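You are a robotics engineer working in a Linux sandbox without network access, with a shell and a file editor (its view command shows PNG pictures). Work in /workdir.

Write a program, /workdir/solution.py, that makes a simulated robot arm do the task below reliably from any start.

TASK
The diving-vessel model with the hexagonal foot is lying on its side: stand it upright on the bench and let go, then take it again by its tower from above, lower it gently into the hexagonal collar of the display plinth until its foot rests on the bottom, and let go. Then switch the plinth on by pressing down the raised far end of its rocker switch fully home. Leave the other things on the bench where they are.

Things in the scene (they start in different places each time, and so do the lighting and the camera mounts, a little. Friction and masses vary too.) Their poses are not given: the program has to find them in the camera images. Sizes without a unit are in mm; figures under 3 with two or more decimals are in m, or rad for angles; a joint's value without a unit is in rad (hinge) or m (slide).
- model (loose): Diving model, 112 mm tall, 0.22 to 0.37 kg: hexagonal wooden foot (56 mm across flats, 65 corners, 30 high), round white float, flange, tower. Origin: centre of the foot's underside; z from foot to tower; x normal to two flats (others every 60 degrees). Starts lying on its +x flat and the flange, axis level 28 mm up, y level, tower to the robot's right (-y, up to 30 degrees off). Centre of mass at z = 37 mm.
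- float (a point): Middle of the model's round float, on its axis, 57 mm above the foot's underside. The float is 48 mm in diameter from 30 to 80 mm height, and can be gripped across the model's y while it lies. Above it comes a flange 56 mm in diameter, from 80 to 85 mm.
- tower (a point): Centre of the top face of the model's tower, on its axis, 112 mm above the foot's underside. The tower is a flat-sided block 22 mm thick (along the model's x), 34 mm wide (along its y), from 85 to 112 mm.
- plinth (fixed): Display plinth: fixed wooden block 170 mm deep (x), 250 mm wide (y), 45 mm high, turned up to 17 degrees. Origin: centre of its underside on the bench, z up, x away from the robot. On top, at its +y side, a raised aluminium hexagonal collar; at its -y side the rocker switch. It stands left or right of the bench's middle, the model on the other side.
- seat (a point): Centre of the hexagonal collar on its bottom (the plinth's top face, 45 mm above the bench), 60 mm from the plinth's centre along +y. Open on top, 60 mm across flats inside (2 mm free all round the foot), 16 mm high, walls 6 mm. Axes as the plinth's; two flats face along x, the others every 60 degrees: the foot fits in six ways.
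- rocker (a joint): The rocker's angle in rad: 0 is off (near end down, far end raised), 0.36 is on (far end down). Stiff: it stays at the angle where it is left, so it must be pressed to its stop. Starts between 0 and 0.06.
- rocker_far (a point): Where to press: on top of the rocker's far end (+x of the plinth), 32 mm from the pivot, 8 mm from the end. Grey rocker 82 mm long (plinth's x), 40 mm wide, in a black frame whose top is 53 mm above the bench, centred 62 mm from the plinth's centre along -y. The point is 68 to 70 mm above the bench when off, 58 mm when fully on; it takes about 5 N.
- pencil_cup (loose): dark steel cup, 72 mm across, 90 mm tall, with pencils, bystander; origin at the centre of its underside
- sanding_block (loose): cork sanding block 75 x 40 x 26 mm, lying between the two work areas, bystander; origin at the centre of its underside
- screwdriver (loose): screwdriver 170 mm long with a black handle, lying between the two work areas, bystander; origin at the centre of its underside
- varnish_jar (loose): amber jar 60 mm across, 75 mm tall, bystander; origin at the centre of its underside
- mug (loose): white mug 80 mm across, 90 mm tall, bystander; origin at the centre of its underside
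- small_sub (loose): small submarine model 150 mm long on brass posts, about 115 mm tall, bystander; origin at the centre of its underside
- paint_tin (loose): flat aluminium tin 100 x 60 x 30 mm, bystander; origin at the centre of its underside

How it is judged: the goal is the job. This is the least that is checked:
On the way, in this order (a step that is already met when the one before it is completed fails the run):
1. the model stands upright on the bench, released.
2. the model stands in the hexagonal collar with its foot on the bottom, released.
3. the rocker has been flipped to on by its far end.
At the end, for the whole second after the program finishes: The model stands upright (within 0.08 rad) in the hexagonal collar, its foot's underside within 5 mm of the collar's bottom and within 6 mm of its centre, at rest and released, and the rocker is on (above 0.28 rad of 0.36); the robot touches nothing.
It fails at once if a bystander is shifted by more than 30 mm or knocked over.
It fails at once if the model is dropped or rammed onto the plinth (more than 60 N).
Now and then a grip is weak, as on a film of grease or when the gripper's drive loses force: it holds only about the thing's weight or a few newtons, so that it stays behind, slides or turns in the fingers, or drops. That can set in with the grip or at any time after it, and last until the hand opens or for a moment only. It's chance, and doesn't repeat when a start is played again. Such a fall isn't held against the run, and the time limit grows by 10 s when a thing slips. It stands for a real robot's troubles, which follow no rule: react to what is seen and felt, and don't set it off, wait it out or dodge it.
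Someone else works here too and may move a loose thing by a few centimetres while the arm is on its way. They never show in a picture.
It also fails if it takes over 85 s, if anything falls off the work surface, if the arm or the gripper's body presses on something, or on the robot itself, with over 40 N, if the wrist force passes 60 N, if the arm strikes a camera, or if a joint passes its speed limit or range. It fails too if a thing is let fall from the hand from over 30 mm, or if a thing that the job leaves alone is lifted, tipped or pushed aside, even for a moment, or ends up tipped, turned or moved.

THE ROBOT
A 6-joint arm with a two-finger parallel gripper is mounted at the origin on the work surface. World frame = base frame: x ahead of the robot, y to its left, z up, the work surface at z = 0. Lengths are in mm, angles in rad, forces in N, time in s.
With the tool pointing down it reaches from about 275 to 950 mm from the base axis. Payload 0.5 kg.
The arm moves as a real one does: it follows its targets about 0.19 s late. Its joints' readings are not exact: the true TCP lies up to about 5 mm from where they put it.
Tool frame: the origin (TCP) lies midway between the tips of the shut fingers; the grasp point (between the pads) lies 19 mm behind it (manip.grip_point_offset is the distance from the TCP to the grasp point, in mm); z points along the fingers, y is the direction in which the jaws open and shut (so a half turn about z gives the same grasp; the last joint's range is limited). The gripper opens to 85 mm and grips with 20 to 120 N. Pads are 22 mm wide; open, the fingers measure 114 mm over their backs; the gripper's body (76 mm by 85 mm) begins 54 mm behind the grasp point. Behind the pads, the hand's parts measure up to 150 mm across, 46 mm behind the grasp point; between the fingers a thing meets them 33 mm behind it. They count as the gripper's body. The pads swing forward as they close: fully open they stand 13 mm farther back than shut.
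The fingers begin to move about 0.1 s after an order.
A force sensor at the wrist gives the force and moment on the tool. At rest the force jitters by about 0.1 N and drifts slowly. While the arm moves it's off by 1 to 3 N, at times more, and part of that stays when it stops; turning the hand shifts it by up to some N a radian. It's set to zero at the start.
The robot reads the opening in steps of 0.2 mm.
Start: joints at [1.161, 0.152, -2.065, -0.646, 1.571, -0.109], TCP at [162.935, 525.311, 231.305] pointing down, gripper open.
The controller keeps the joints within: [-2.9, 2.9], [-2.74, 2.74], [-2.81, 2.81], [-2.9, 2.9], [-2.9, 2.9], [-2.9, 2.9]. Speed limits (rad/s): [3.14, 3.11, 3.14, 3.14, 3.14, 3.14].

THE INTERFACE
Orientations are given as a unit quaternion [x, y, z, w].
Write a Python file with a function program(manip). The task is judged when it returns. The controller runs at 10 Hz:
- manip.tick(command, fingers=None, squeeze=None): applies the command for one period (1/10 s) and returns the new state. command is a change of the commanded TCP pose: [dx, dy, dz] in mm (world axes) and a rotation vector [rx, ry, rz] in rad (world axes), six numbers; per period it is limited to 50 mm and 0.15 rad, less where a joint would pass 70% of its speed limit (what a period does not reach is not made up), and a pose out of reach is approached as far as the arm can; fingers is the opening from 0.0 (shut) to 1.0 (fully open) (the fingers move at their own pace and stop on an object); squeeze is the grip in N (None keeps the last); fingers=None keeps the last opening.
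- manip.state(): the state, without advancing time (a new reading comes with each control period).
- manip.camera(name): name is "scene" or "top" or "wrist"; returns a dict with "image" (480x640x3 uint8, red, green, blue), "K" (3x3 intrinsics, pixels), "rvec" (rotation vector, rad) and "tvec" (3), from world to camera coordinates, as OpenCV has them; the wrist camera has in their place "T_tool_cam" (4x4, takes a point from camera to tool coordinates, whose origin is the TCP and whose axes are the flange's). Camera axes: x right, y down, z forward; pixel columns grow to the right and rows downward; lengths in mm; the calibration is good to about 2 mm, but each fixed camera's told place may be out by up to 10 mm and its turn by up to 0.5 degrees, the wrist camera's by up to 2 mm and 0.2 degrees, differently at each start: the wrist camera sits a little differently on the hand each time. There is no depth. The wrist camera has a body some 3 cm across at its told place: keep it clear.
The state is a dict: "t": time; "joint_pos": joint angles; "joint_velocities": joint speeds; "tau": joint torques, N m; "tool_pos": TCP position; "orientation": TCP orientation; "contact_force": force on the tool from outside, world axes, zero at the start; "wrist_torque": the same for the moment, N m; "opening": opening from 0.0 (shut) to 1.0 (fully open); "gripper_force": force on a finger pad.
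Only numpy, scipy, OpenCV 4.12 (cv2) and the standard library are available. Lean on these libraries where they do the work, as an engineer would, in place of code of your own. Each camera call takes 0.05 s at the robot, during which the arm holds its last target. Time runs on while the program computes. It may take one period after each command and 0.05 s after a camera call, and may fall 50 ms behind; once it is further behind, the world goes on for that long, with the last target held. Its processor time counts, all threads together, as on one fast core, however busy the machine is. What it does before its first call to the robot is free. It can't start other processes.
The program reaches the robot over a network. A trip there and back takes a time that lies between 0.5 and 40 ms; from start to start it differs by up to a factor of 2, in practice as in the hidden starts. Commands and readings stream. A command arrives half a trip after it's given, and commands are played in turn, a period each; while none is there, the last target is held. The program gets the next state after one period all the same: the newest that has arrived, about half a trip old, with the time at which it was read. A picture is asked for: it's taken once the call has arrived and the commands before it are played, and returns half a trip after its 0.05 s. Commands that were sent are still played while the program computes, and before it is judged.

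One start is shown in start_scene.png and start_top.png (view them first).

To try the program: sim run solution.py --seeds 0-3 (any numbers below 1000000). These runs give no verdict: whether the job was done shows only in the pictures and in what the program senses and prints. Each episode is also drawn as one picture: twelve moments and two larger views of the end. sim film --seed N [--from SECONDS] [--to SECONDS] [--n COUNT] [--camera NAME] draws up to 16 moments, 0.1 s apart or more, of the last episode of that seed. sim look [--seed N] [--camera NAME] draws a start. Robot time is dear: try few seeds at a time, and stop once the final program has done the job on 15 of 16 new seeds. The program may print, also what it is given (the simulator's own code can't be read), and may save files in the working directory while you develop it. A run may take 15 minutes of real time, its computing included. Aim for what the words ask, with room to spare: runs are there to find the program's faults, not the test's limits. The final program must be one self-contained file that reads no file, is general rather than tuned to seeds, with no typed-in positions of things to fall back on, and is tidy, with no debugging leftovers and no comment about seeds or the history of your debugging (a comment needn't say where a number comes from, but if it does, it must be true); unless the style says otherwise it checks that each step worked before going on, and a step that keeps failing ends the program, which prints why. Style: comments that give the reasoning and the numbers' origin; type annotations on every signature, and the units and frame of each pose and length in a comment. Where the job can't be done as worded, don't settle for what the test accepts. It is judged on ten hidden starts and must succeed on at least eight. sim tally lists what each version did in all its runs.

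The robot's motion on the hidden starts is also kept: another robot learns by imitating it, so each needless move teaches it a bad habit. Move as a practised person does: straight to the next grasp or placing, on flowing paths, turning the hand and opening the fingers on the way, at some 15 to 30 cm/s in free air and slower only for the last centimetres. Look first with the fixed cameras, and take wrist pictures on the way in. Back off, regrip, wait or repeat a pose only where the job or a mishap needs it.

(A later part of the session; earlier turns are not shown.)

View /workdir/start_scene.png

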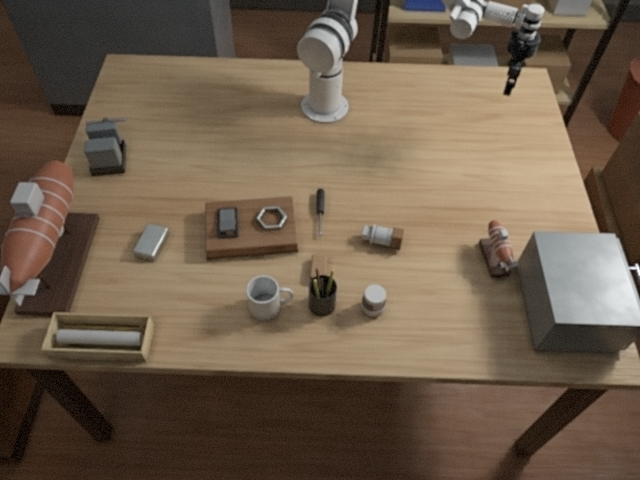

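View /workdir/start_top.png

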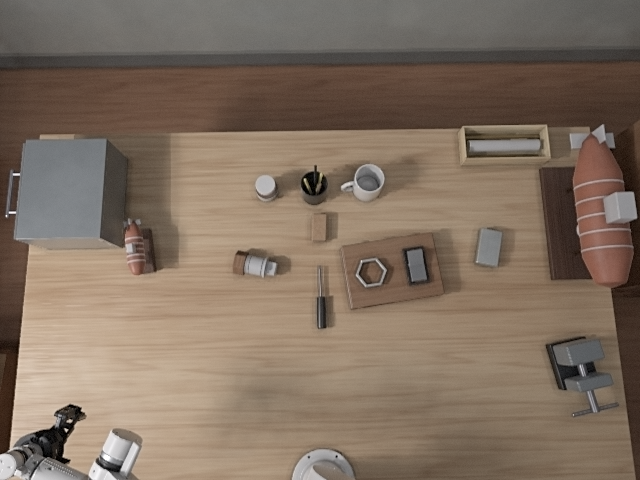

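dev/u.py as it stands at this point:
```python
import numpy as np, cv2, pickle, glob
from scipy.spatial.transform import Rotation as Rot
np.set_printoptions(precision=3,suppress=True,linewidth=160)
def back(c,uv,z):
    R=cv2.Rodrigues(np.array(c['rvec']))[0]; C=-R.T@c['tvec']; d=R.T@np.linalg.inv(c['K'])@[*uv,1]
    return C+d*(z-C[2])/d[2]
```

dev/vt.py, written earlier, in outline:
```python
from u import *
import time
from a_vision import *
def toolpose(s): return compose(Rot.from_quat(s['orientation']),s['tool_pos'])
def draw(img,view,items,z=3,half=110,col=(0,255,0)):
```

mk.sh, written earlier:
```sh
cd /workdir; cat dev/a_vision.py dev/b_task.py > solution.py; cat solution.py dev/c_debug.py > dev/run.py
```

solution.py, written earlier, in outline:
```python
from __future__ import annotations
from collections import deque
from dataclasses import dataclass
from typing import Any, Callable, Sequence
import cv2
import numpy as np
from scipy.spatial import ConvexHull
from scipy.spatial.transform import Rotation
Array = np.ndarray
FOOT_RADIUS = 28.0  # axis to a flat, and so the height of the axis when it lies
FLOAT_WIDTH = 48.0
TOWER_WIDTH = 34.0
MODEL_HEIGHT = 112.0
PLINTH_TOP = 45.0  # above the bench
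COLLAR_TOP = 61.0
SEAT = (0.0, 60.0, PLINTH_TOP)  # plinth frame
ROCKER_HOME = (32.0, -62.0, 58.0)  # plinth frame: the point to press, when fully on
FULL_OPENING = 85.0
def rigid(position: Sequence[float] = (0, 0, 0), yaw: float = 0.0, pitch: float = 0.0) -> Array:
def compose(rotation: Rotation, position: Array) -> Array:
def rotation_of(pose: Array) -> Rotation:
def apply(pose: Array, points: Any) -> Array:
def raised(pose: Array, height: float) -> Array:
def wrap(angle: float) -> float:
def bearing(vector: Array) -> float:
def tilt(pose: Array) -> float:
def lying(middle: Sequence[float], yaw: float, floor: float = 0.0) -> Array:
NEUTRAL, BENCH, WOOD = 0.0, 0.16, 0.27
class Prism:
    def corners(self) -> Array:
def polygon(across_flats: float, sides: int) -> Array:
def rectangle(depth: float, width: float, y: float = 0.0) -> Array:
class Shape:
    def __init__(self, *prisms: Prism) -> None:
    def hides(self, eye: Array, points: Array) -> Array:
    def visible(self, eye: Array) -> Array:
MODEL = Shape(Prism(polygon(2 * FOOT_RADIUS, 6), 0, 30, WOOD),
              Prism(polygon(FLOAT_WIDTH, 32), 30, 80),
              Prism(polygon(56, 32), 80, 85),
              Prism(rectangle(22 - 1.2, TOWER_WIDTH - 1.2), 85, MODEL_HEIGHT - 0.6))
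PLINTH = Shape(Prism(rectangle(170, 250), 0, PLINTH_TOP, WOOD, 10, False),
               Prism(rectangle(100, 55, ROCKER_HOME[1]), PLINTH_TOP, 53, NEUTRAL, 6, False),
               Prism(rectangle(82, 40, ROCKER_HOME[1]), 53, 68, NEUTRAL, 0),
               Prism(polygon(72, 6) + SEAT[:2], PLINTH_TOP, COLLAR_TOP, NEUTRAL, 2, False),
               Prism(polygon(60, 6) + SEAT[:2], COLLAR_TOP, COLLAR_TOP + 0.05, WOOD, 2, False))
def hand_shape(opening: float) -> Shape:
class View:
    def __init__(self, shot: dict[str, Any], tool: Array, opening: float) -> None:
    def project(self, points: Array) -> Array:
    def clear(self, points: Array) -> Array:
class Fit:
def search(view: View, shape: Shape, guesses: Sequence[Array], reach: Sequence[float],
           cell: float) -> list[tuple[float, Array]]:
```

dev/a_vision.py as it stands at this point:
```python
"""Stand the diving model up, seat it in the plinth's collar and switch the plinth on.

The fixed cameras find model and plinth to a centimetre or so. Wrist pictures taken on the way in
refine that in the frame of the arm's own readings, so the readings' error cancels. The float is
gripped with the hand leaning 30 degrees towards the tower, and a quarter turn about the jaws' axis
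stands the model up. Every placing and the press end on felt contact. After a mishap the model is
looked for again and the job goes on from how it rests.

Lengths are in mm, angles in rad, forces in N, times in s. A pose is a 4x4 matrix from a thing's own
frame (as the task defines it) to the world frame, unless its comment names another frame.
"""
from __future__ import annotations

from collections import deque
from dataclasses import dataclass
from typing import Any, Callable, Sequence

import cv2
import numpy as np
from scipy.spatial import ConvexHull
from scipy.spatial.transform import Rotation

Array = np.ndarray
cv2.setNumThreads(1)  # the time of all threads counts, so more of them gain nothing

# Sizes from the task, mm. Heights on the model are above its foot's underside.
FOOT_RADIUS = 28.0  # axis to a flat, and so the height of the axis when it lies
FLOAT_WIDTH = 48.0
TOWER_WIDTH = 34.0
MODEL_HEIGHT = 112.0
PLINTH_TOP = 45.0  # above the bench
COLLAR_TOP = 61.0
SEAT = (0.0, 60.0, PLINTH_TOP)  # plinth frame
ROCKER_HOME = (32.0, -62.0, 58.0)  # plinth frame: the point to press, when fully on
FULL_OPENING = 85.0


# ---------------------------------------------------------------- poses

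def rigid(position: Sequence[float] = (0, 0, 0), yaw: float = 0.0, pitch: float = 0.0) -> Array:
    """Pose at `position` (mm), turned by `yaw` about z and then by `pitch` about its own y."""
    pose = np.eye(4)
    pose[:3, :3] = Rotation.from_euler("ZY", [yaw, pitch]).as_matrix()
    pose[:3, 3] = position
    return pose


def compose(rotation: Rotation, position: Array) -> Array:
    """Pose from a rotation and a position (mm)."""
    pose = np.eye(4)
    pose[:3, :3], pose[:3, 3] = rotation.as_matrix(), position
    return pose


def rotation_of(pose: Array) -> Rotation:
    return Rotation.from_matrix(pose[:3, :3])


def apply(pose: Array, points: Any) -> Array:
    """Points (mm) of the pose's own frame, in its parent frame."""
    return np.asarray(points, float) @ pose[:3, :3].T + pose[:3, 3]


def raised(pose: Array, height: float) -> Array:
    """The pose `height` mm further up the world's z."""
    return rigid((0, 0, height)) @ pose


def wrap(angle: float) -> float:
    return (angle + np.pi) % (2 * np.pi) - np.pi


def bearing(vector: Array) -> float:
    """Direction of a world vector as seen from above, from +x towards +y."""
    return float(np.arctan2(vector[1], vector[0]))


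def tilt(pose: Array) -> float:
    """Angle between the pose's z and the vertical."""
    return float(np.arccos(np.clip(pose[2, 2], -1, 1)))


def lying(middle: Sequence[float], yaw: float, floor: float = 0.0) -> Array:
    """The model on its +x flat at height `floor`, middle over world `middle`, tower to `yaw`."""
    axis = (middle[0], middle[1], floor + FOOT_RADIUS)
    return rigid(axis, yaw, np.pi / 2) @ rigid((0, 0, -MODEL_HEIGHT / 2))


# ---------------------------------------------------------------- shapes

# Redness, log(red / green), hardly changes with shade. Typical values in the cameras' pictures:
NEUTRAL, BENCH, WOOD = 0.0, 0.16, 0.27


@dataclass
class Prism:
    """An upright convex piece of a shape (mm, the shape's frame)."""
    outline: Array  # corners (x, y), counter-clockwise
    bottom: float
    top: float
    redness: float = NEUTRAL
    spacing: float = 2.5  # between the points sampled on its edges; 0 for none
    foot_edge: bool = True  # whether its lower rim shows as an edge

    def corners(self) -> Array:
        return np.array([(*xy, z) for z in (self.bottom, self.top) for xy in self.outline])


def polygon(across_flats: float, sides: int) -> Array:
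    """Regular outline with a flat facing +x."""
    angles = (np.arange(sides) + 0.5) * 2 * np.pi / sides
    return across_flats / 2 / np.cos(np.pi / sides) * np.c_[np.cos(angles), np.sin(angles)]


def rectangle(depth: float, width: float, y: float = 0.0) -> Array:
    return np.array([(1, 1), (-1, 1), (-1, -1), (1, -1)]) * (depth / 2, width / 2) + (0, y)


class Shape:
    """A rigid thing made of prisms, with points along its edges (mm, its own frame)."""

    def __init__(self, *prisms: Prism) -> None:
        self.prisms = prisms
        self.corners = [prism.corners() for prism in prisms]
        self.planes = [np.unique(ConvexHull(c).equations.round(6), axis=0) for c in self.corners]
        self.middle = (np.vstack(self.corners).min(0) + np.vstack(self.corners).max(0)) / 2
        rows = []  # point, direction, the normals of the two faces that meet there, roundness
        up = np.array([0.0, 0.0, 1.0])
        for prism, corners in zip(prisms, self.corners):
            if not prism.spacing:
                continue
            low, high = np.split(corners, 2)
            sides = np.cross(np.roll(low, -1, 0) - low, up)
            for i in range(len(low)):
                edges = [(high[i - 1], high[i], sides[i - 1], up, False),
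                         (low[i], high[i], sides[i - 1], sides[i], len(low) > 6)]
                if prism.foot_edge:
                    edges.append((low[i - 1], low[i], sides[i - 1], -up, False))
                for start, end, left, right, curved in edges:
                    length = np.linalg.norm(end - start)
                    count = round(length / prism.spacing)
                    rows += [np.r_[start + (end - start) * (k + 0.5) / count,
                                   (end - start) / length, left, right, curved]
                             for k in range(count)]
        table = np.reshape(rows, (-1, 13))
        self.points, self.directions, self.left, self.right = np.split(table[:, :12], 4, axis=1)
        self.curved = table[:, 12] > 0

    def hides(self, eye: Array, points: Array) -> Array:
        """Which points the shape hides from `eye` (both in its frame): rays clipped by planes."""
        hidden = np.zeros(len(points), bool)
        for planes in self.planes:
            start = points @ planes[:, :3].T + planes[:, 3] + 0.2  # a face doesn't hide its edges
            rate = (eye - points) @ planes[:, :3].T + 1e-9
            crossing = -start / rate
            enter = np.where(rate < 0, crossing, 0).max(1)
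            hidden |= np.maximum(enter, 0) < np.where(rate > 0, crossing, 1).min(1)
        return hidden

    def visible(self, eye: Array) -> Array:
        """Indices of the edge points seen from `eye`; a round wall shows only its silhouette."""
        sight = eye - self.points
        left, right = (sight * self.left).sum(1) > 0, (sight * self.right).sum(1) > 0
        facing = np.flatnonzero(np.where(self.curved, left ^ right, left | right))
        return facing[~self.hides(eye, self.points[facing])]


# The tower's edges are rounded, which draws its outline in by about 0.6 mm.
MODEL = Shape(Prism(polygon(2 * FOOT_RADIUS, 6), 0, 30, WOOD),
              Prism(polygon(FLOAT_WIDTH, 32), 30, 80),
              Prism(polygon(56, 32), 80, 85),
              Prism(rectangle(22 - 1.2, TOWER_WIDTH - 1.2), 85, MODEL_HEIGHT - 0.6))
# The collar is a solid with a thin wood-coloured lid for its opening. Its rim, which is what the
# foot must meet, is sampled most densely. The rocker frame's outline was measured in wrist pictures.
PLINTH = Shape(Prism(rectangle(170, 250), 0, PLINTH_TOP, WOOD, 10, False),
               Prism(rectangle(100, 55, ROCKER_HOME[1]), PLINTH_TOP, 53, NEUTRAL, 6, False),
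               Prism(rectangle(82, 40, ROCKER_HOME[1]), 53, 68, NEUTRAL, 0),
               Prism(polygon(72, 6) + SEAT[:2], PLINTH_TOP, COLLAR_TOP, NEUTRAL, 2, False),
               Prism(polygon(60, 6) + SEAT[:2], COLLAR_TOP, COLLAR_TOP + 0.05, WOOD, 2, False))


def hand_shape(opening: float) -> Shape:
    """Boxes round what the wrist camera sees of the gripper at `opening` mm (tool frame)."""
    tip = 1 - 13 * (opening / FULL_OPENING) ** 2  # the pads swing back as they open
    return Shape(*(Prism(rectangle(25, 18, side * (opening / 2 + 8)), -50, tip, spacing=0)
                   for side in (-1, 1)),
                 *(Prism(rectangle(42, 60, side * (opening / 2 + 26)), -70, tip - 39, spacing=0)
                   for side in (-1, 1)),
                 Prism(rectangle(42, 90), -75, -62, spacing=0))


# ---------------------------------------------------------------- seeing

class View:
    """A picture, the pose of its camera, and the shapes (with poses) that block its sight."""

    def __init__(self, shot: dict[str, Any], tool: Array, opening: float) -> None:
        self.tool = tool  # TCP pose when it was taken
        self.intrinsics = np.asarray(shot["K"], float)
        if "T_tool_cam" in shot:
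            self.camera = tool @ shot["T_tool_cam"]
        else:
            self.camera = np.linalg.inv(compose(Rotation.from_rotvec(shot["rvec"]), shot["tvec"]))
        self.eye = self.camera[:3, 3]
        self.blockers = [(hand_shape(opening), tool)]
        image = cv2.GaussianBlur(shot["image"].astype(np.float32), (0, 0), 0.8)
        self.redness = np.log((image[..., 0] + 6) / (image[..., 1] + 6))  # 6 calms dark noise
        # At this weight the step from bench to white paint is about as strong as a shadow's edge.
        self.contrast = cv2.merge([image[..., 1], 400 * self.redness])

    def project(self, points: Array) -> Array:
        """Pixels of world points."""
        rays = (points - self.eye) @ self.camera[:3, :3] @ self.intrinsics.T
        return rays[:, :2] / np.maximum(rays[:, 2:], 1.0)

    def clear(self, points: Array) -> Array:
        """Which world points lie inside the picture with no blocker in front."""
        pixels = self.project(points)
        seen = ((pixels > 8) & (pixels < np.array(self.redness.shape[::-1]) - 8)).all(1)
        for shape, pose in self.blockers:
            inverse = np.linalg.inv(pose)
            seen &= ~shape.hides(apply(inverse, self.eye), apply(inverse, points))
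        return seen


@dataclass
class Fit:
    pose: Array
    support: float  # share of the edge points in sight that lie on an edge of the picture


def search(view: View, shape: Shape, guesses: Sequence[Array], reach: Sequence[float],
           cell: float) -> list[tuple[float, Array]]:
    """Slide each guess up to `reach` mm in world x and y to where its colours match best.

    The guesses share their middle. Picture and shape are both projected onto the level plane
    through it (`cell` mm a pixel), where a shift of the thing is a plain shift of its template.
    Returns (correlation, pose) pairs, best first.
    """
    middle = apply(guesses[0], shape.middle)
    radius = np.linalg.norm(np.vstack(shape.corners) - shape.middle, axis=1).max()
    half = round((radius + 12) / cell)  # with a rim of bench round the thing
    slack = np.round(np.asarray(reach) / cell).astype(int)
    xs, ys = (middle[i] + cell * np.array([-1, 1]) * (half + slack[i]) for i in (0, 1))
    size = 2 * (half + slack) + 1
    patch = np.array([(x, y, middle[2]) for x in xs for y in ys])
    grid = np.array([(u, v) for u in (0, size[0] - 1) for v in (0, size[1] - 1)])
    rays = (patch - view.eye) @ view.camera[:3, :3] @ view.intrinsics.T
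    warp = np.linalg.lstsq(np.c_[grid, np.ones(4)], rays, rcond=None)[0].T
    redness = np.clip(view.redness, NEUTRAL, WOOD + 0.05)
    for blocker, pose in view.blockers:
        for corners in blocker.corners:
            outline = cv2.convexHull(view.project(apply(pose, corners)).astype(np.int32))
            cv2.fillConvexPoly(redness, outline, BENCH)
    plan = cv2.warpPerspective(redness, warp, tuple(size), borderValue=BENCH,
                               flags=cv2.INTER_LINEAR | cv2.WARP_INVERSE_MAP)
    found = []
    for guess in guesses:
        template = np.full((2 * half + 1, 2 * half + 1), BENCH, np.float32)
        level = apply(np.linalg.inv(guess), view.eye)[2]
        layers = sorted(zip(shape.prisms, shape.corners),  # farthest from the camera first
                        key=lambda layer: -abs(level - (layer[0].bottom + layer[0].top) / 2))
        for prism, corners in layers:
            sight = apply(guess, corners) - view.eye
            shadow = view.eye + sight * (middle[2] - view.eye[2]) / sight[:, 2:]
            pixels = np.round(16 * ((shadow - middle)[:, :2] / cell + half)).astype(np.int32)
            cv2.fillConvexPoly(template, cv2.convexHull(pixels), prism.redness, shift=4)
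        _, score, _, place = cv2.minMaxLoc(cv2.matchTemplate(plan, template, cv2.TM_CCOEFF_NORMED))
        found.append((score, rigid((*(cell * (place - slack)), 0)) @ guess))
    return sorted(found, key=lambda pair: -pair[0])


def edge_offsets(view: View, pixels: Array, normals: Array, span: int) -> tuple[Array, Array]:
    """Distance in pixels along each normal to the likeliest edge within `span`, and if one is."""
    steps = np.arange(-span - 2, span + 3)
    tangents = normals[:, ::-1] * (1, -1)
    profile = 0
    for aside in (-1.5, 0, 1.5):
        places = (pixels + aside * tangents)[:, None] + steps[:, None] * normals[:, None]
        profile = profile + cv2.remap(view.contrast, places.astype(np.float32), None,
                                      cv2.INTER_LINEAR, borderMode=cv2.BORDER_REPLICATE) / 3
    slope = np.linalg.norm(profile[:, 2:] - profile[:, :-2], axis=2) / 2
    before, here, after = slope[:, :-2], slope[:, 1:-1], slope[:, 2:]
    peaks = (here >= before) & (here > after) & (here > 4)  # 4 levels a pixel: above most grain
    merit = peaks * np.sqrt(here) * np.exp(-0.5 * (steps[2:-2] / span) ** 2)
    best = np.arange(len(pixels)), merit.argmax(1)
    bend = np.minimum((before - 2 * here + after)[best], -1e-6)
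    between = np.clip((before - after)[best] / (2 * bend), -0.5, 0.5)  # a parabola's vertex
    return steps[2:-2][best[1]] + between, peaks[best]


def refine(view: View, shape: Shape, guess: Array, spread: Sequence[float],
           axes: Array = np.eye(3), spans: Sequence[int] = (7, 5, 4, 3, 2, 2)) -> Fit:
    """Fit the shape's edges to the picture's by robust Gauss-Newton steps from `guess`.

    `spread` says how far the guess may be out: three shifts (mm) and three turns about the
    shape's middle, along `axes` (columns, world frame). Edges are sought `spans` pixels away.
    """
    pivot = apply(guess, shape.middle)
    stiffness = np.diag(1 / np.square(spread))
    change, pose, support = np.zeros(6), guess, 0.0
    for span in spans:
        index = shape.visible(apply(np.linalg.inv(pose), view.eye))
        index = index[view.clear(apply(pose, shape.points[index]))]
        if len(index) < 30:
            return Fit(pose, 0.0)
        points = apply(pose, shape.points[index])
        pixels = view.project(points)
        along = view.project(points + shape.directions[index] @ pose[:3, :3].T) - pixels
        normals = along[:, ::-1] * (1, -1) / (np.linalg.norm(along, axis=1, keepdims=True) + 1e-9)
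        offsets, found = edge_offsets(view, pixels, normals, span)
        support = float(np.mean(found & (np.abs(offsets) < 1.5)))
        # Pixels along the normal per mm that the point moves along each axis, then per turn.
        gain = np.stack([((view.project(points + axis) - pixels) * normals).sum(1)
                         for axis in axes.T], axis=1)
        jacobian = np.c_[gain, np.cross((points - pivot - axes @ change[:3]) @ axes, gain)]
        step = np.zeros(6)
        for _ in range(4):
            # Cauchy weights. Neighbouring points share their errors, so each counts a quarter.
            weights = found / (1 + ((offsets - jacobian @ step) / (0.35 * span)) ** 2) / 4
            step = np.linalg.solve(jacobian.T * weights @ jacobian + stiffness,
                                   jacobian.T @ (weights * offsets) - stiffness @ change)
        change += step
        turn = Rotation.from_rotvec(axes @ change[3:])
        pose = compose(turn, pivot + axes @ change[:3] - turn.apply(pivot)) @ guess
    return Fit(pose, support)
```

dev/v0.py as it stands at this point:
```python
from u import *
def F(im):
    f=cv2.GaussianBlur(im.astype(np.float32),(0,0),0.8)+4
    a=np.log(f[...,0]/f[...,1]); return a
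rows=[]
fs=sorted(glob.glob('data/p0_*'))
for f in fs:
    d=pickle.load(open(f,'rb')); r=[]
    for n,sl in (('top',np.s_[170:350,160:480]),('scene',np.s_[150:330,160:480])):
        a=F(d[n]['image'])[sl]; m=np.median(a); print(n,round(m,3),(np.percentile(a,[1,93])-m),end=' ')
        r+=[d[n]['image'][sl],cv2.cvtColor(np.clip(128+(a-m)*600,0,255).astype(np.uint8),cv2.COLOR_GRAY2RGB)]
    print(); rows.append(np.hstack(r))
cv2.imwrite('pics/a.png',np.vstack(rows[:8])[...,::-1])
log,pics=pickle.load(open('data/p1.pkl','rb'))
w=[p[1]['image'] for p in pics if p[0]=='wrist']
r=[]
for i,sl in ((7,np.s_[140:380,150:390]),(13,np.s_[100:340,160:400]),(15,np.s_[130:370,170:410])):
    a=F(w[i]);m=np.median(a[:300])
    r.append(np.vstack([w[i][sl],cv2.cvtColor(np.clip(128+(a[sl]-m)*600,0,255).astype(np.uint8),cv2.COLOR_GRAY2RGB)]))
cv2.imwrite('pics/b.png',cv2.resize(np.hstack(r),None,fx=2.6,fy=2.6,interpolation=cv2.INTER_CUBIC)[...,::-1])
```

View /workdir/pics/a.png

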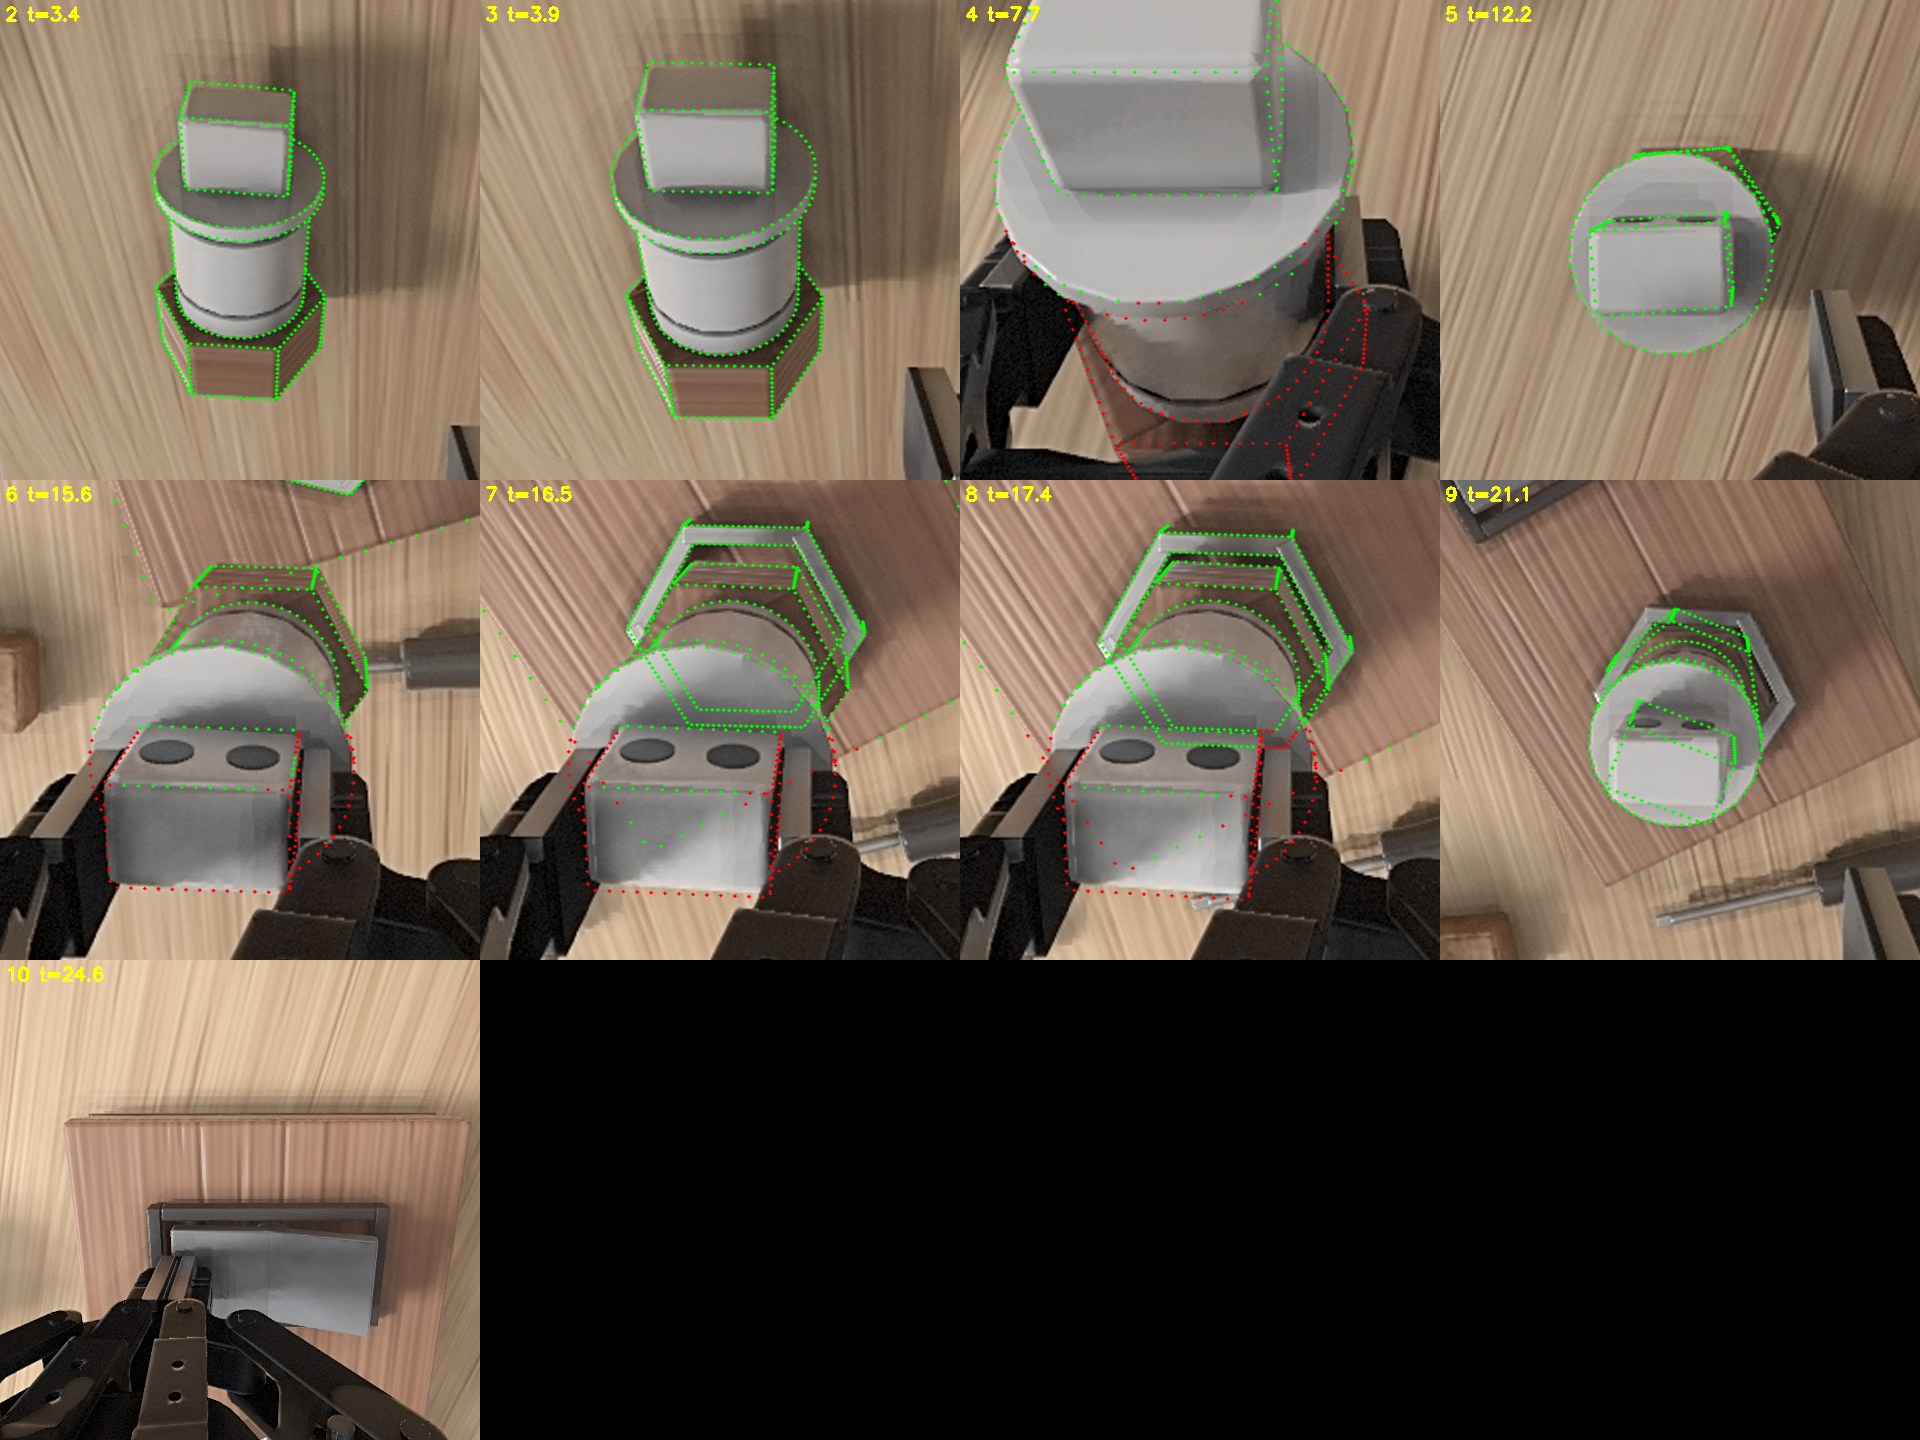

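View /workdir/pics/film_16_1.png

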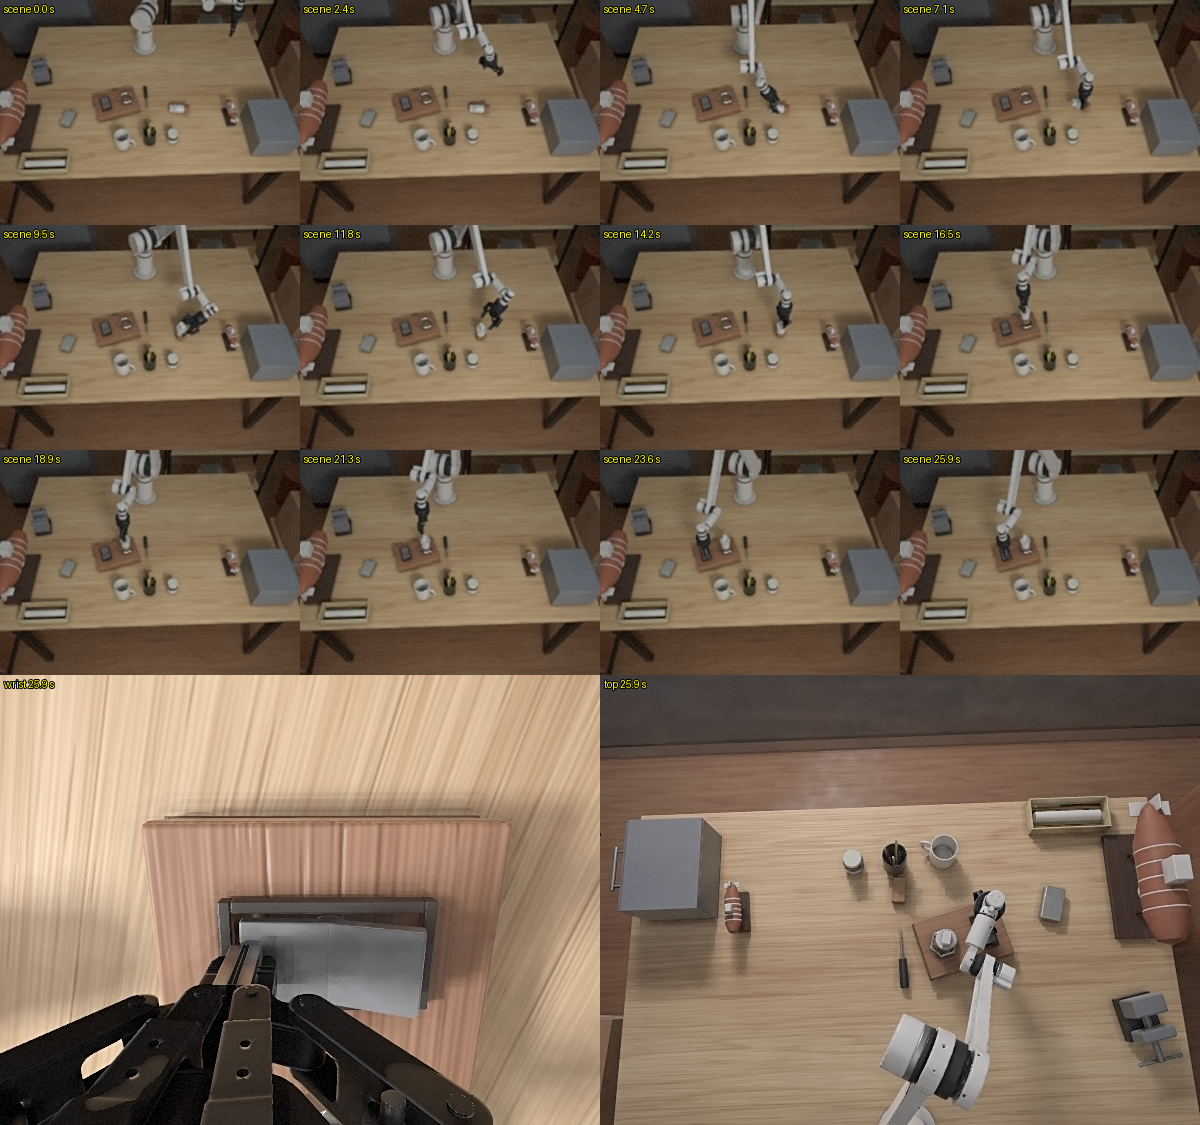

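```bash
cd /workdir; python3 - <<'E'
s=open('dev/a_vision.py').read()
a=s.index('    return Shape(*(Prism(rectangle(25'); b=s.index('# ---------------------------------------------------------------- seeing')
s=s[:a]+'''    boxes = [(42, 90, 0, -95, -84)]  # size along x and y, middle along y, from and to along z
    for side in (-1, 1):
        boxes += [(24, 16, side * (opening / 2 + 7.5), -50, tip),  # pad
                  (30, 50, side * (opening / 2 + 26), -70, tip - 42),  # finger and outer link
                  (40, 40, side * (opening / 4 + 24), -90, tip - 60)]  # inner link
    return Shape(*(Prism(rectangle(*box[:3]), *box[3:], spacing=0) for box in boxes))


'''+s[b:]
open('dev/a_vision.py','w').write(s)
E
sh dev/mk.sh; cat > dev/m.py <<'E'
import sys; sys.path.insert(0,'/workdir')
from u import *
import vt
from solution import *
L=pickle.load(open('data/r_68399.pkl','rb')); ims=[]
for i in (3,4,5,6,9,10):
    n,c,s=L['shots'][i]; v=View(c,vt.toolpose(s),s['opening']*85); im=cv2.convertScaleAbs(c['image'],alpha=1.4,beta=10)
    for k in v.blockers[0][0].corners: cv2.polylines(im,[cv2.convexHull(v.project(apply(v.tool,k)).astype(np.int32))],True,(0,255,0))
    ims.append(im)
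vt.sheet(ims,3)
E
python3 dev/m.py
```

View /workdir/pics/a.png

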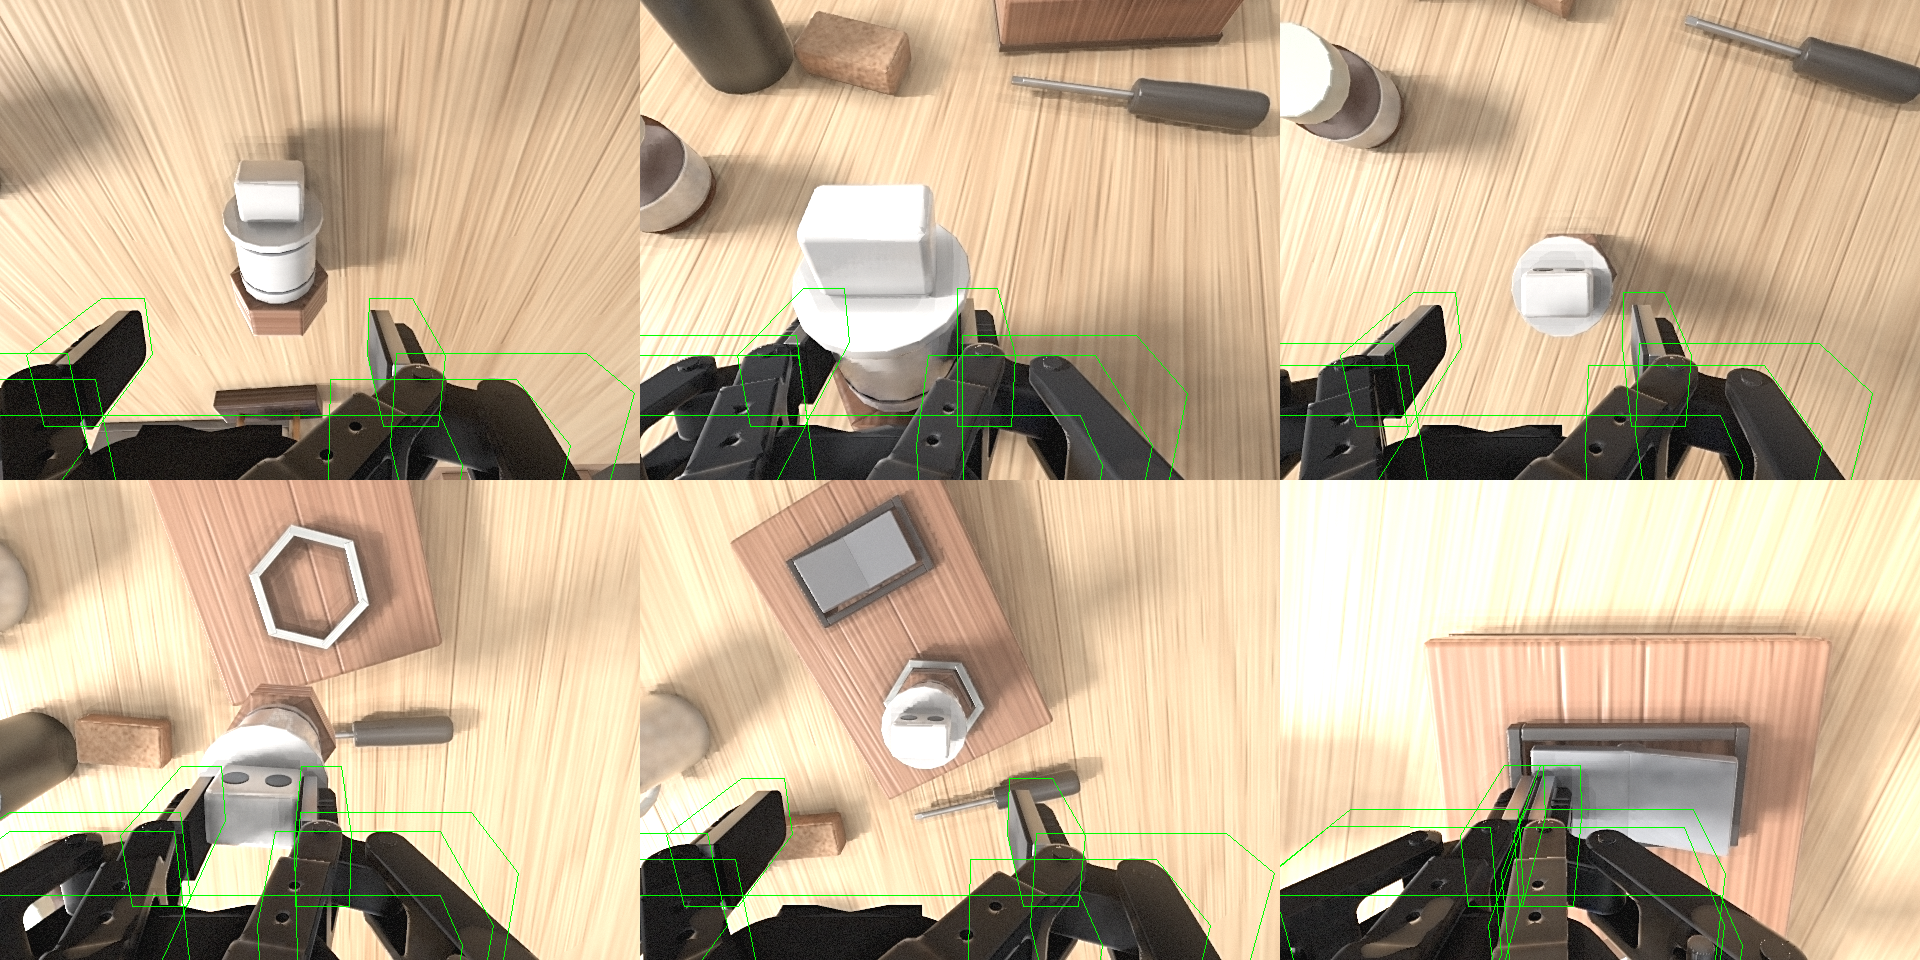

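```bash
cd /workdir; python3 - <<'E'
s=open('dev/a_vision.py').read()
s=s.replace("(24, 16, side * (opening / 2 + 7.5), -50, tip)","(24, 16, side * (opening / 2 + 8.5), -50, tip)")
s=s.replace("""        normals = along[:, ::-1] * (1, -1) / (np.linalg.norm(along, axis=1, keepdims=True) + 1e-9)
        offsets, found = edge_offsets(view, pixels, normals, span)
        support = float(np.mean(found & (np.abs(offsets) < 1.5)))
""","""        length = np.linalg.norm(along, axis=1) + 1e-9
        normals = along[:, ::-1] * (1, -1) / length[:, None]
        offsets, found = edge_offsets(view, pixels, normals, span)
        worth = length / length.max()  # points crowd together on an edge seen end-on
        support = float(np.average(found & (np.abs(offsets) < 1.5), weights=worth))
""")
s=s.replace("weights = found / (1 + ((offsets - jacobian @ step) / (0.35 * span)) ** 2) / 4","weights = worth * found / (1 + ((offsets - jacobian @ step) / (0.35 * span)) ** 2) / 4")
open('dev/a_vision.py','w').write(s)
E
sh dev/mk.sh; cat > dev/cal2.py <<'E'
import sys; sys.path.insert(0,'/workdir')
from u import *
import vt
from solution import *
L=pickle.load(open('data/r_68399.pkl','rb'))
def get(i,k):
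    n,c,s=L['shots'][i]; f=max([f for f in L['fits'] if f[0]==i and f[1]==k],key=lambda f:f[5]); return View(c,f[2],s['opening']*85),f[4]
def resid(v,S,pose):
    ix=S.visible(apply(np.linalg.inv(pose),v.eye)); ix=ix[v.clear(apply(pose,S.points[ix]))]; P=apply(pose,S.points[ix]); px=v.project(P)
    al=v.project(P+S.directions[ix]@pose[:3,:3].T)-px; n=al[:,::-1]*(1,-1)/np.linalg.norm(al,axis=1,keepdims=True)
    o,f=edge_offsets(v,px,n,3); return np.minimum(np.abs(o[f]),2).mean()
def mk(foot=0,fl=0,fg=0,tw=.6):
    return Shape(Prism(polygon(56-2*foot,6),foot,30-foot,WOOD),Prism(polygon(48-2*fl,32),30,80),Prism(polygon(56-2*fg,32),80,85),Prism(rectangle(22-2*tw,34-2*tw),85,112-tw))
def mp(a=0,b=0,c=0,f=0):
    return Shape(Prism(rectangle(170-2*a,250-2*a),0,45-a,WOOD,10,False),Prism(rectangle(100-2*f,55-2*f,-62),45,53,0,6,False),PLINTH.prisms[2],Prism(polygon(72-2*b,6)+SEAT[:2],45,61,0,2,False),Prism(polygon(60+2*c,6)+SEAT[:2],61,61.05,WOOD,2,False))
MV={i:get(i,'M') for i in range(2,9)}
for kw in ({},dict(foot=.3),dict(foot=.6),dict(fl=.3),dict(fl=.6),dict(fg=.3),dict(fg=.6),dict(tw=.3),dict(tw=.9),dict(foot=.3,fl=.3,fg=.3),dict(foot=.3,fl=.3,fg=.5,tw=.8)):
    S=mk(**kw); e=[];z=[];su=[]
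    for i,(v,p) in MV.items():
        f=refine(v,S,p,AT_REST if i in(2,3,5) else IN_HAND,np.eye(3) if i in(2,3,5) else v.tool[:3,:3]); e.append(resid(v,S,f.pose)); su.append(f.support)
        z.append(apply(f.pose,GRIP_POINT)[2] if i in(2,3,5) else (np.linalg.inv(v.tool)@f.pose)[2,3])
    print(kw,'%.3f'%np.mean(e),np.round(z,1),np.round(su,2))
PV={i:get(i,'P') for i in (6,7,8)}
for i in PV: PV[i][0].blockers.append((MODEL,MV[i][1]))
for kw in ({},dict(a=.5),dict(a=1),dict(a=1.5),dict(b=.3),dict(b=.6),dict(c=.3),dict(c=-.3),dict(f=.5),dict(f=-.5),dict(a=.7,b=.3,c=.3)):
    S=mp(**kw); e=[];z=[]
    for i,(v,p) in PV.items():
        f=refine(v,S,p,AT_REST); e.append(resid(v,S,f.pose)); z.append(apply(f.pose,SEAT))
    print(kw,'%.3f'%np.mean(e),*np.round(z,1))
n,c,s=L['shots'][8]; cv2.imwrite('pics/b.png',cv2.resize(c['image'][150:400,160:420,::-1],None,fx=4,fy=4,interpolation=cv2.INTER_CUBIC))
E
python3 dev/cal2.py
```

View /workdir/pics/b.png

```text
{} 0.752 [27.3 26.3 15.  44.2 89.5 88.8 89.4] [0.85 0.81 0.75 0.77 0.86 0.76 0.82]
{'foot': 0.3} 0.794 [27.6 26.7 15.  44.1 89.5 88.7 89.5] [0.85 0.8  0.75 0.78 0.84 0.74 0.75]
{'foot': 0.6} 0.815 [28.2 27.4 15.  44.2 89.6 89.  89.6] [0.84 0.81 0.72 0.77 0.83 0.72 0.68]
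{'fl': 0.3} 0.732 [28.  27.  14.4 44.2 89.5 88.9 89.4] [0.85 0.81 0.74 0.77 0.86 0.77 0.83]
{'fl': 0.6} 0.739 [28.5 27.5 13.9 44.2 89.5 89.2 89.3] [0.86 0.8  0.74 0.77 0.87 0.77 0.83]
{'fg': 0.3} 0.745 [27.2 26.4 14.8 46.  88.9 88.3 88.8] [0.86 0.83 0.75 0.8  0.85 0.77 0.78]
{'fg': 0.6} 0.772 [27.2 26.2 14.5 48.1 88.7 87.7 88.2] [0.87 0.81 0.75 0.82 0.79 0.77 0.79]
{'tw': 0.3} 0.775 [26.9 26.1 15.4 44.3 89.8 88.7 89.4] [0.85 0.84 0.78 0.84 0.81 0.66 0.73]
{'tw': 0.9} 0.787 [26.8 26.3 14.3 44.6 88.9 88.2 88.5] [0.86 0.79 0.69 0.88 0.84 0.79 0.82]
{'foot': 0.3, 'fl': 0.3, 'fg': 0.3} 0.728 [28.6 27.8 14.3 46.  88.8 88.3 88.8] [0.87 0.82 0.76 0.83 0.85 0.73 0.78]
{'foot': 0.3, 'fl': 0.3, 'fg': 0.5, 'tw': 0.8} 0.733 [28.5 27.9 13.9 47.6 87.6 87.1 87.6] [0.87 0.84 0.76 0.84 0.88 0.76 0.82]
{} 0.537 [ 505.3 -121.5   40.9] [ 505.8 -122.    38.8] [ 505.8 -122.    38.6]
{'a': 0.5} 0.432 [ 505.3 -121.4   41.3] [ 505.6 -122.    39.7] [ 505.5 -122.1   39.7]
{'a': 1} 0.385 [ 505.1 -121.3   41.6] [ 505.4 -122.    40.9] [ 505.3 -122.1   40.9]
{'a': 1.5} 0.409 [ 505.  -121.4   41.5] [ 505.3 -122.    41.7] [ 505.1 -122.1   41.9]
{'b': 0.3} 0.610 [ 505.3 -121.5   42.1] [ 505.9 -122.1   38.4] [ 505.9 -122.2   38.2]
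{'b': 0.6} 0.730 [ 505.1 -121.5   43.4] [ 506.  -122.2   38.2] [ 505.9 -122.3   38.2]
{'c': 0.3} 0.608 [ 505.3 -121.5   40.1] [ 505.9 -122.    38.9] [ 505.8 -122.    38.5]
{'c': -0.3} 0.554 [ 505.3 -121.5   41.9] [ 505.8 -122.1   38.4] [ 505.7 -122.1   38.4]
{'f': 0.5} 0.523 [ 505.3 -121.5   40.9] [ 505.9 -121.8   37.5] [ 505.8 -121.9   37.6]
{'f': -0.5} 0.525 [ 505.3 -121.5   40.9] [ 505.9 -122.    38.3] [ 505.7 -122.1   38.3]
{'a': 0.7, 'b': 0.3, 'c': 0.3} 0.609 [ 505.1 -121.4   42.1] [ 505.5 -122.1   40.2] [ 505.4 -122.2   40.2]
```

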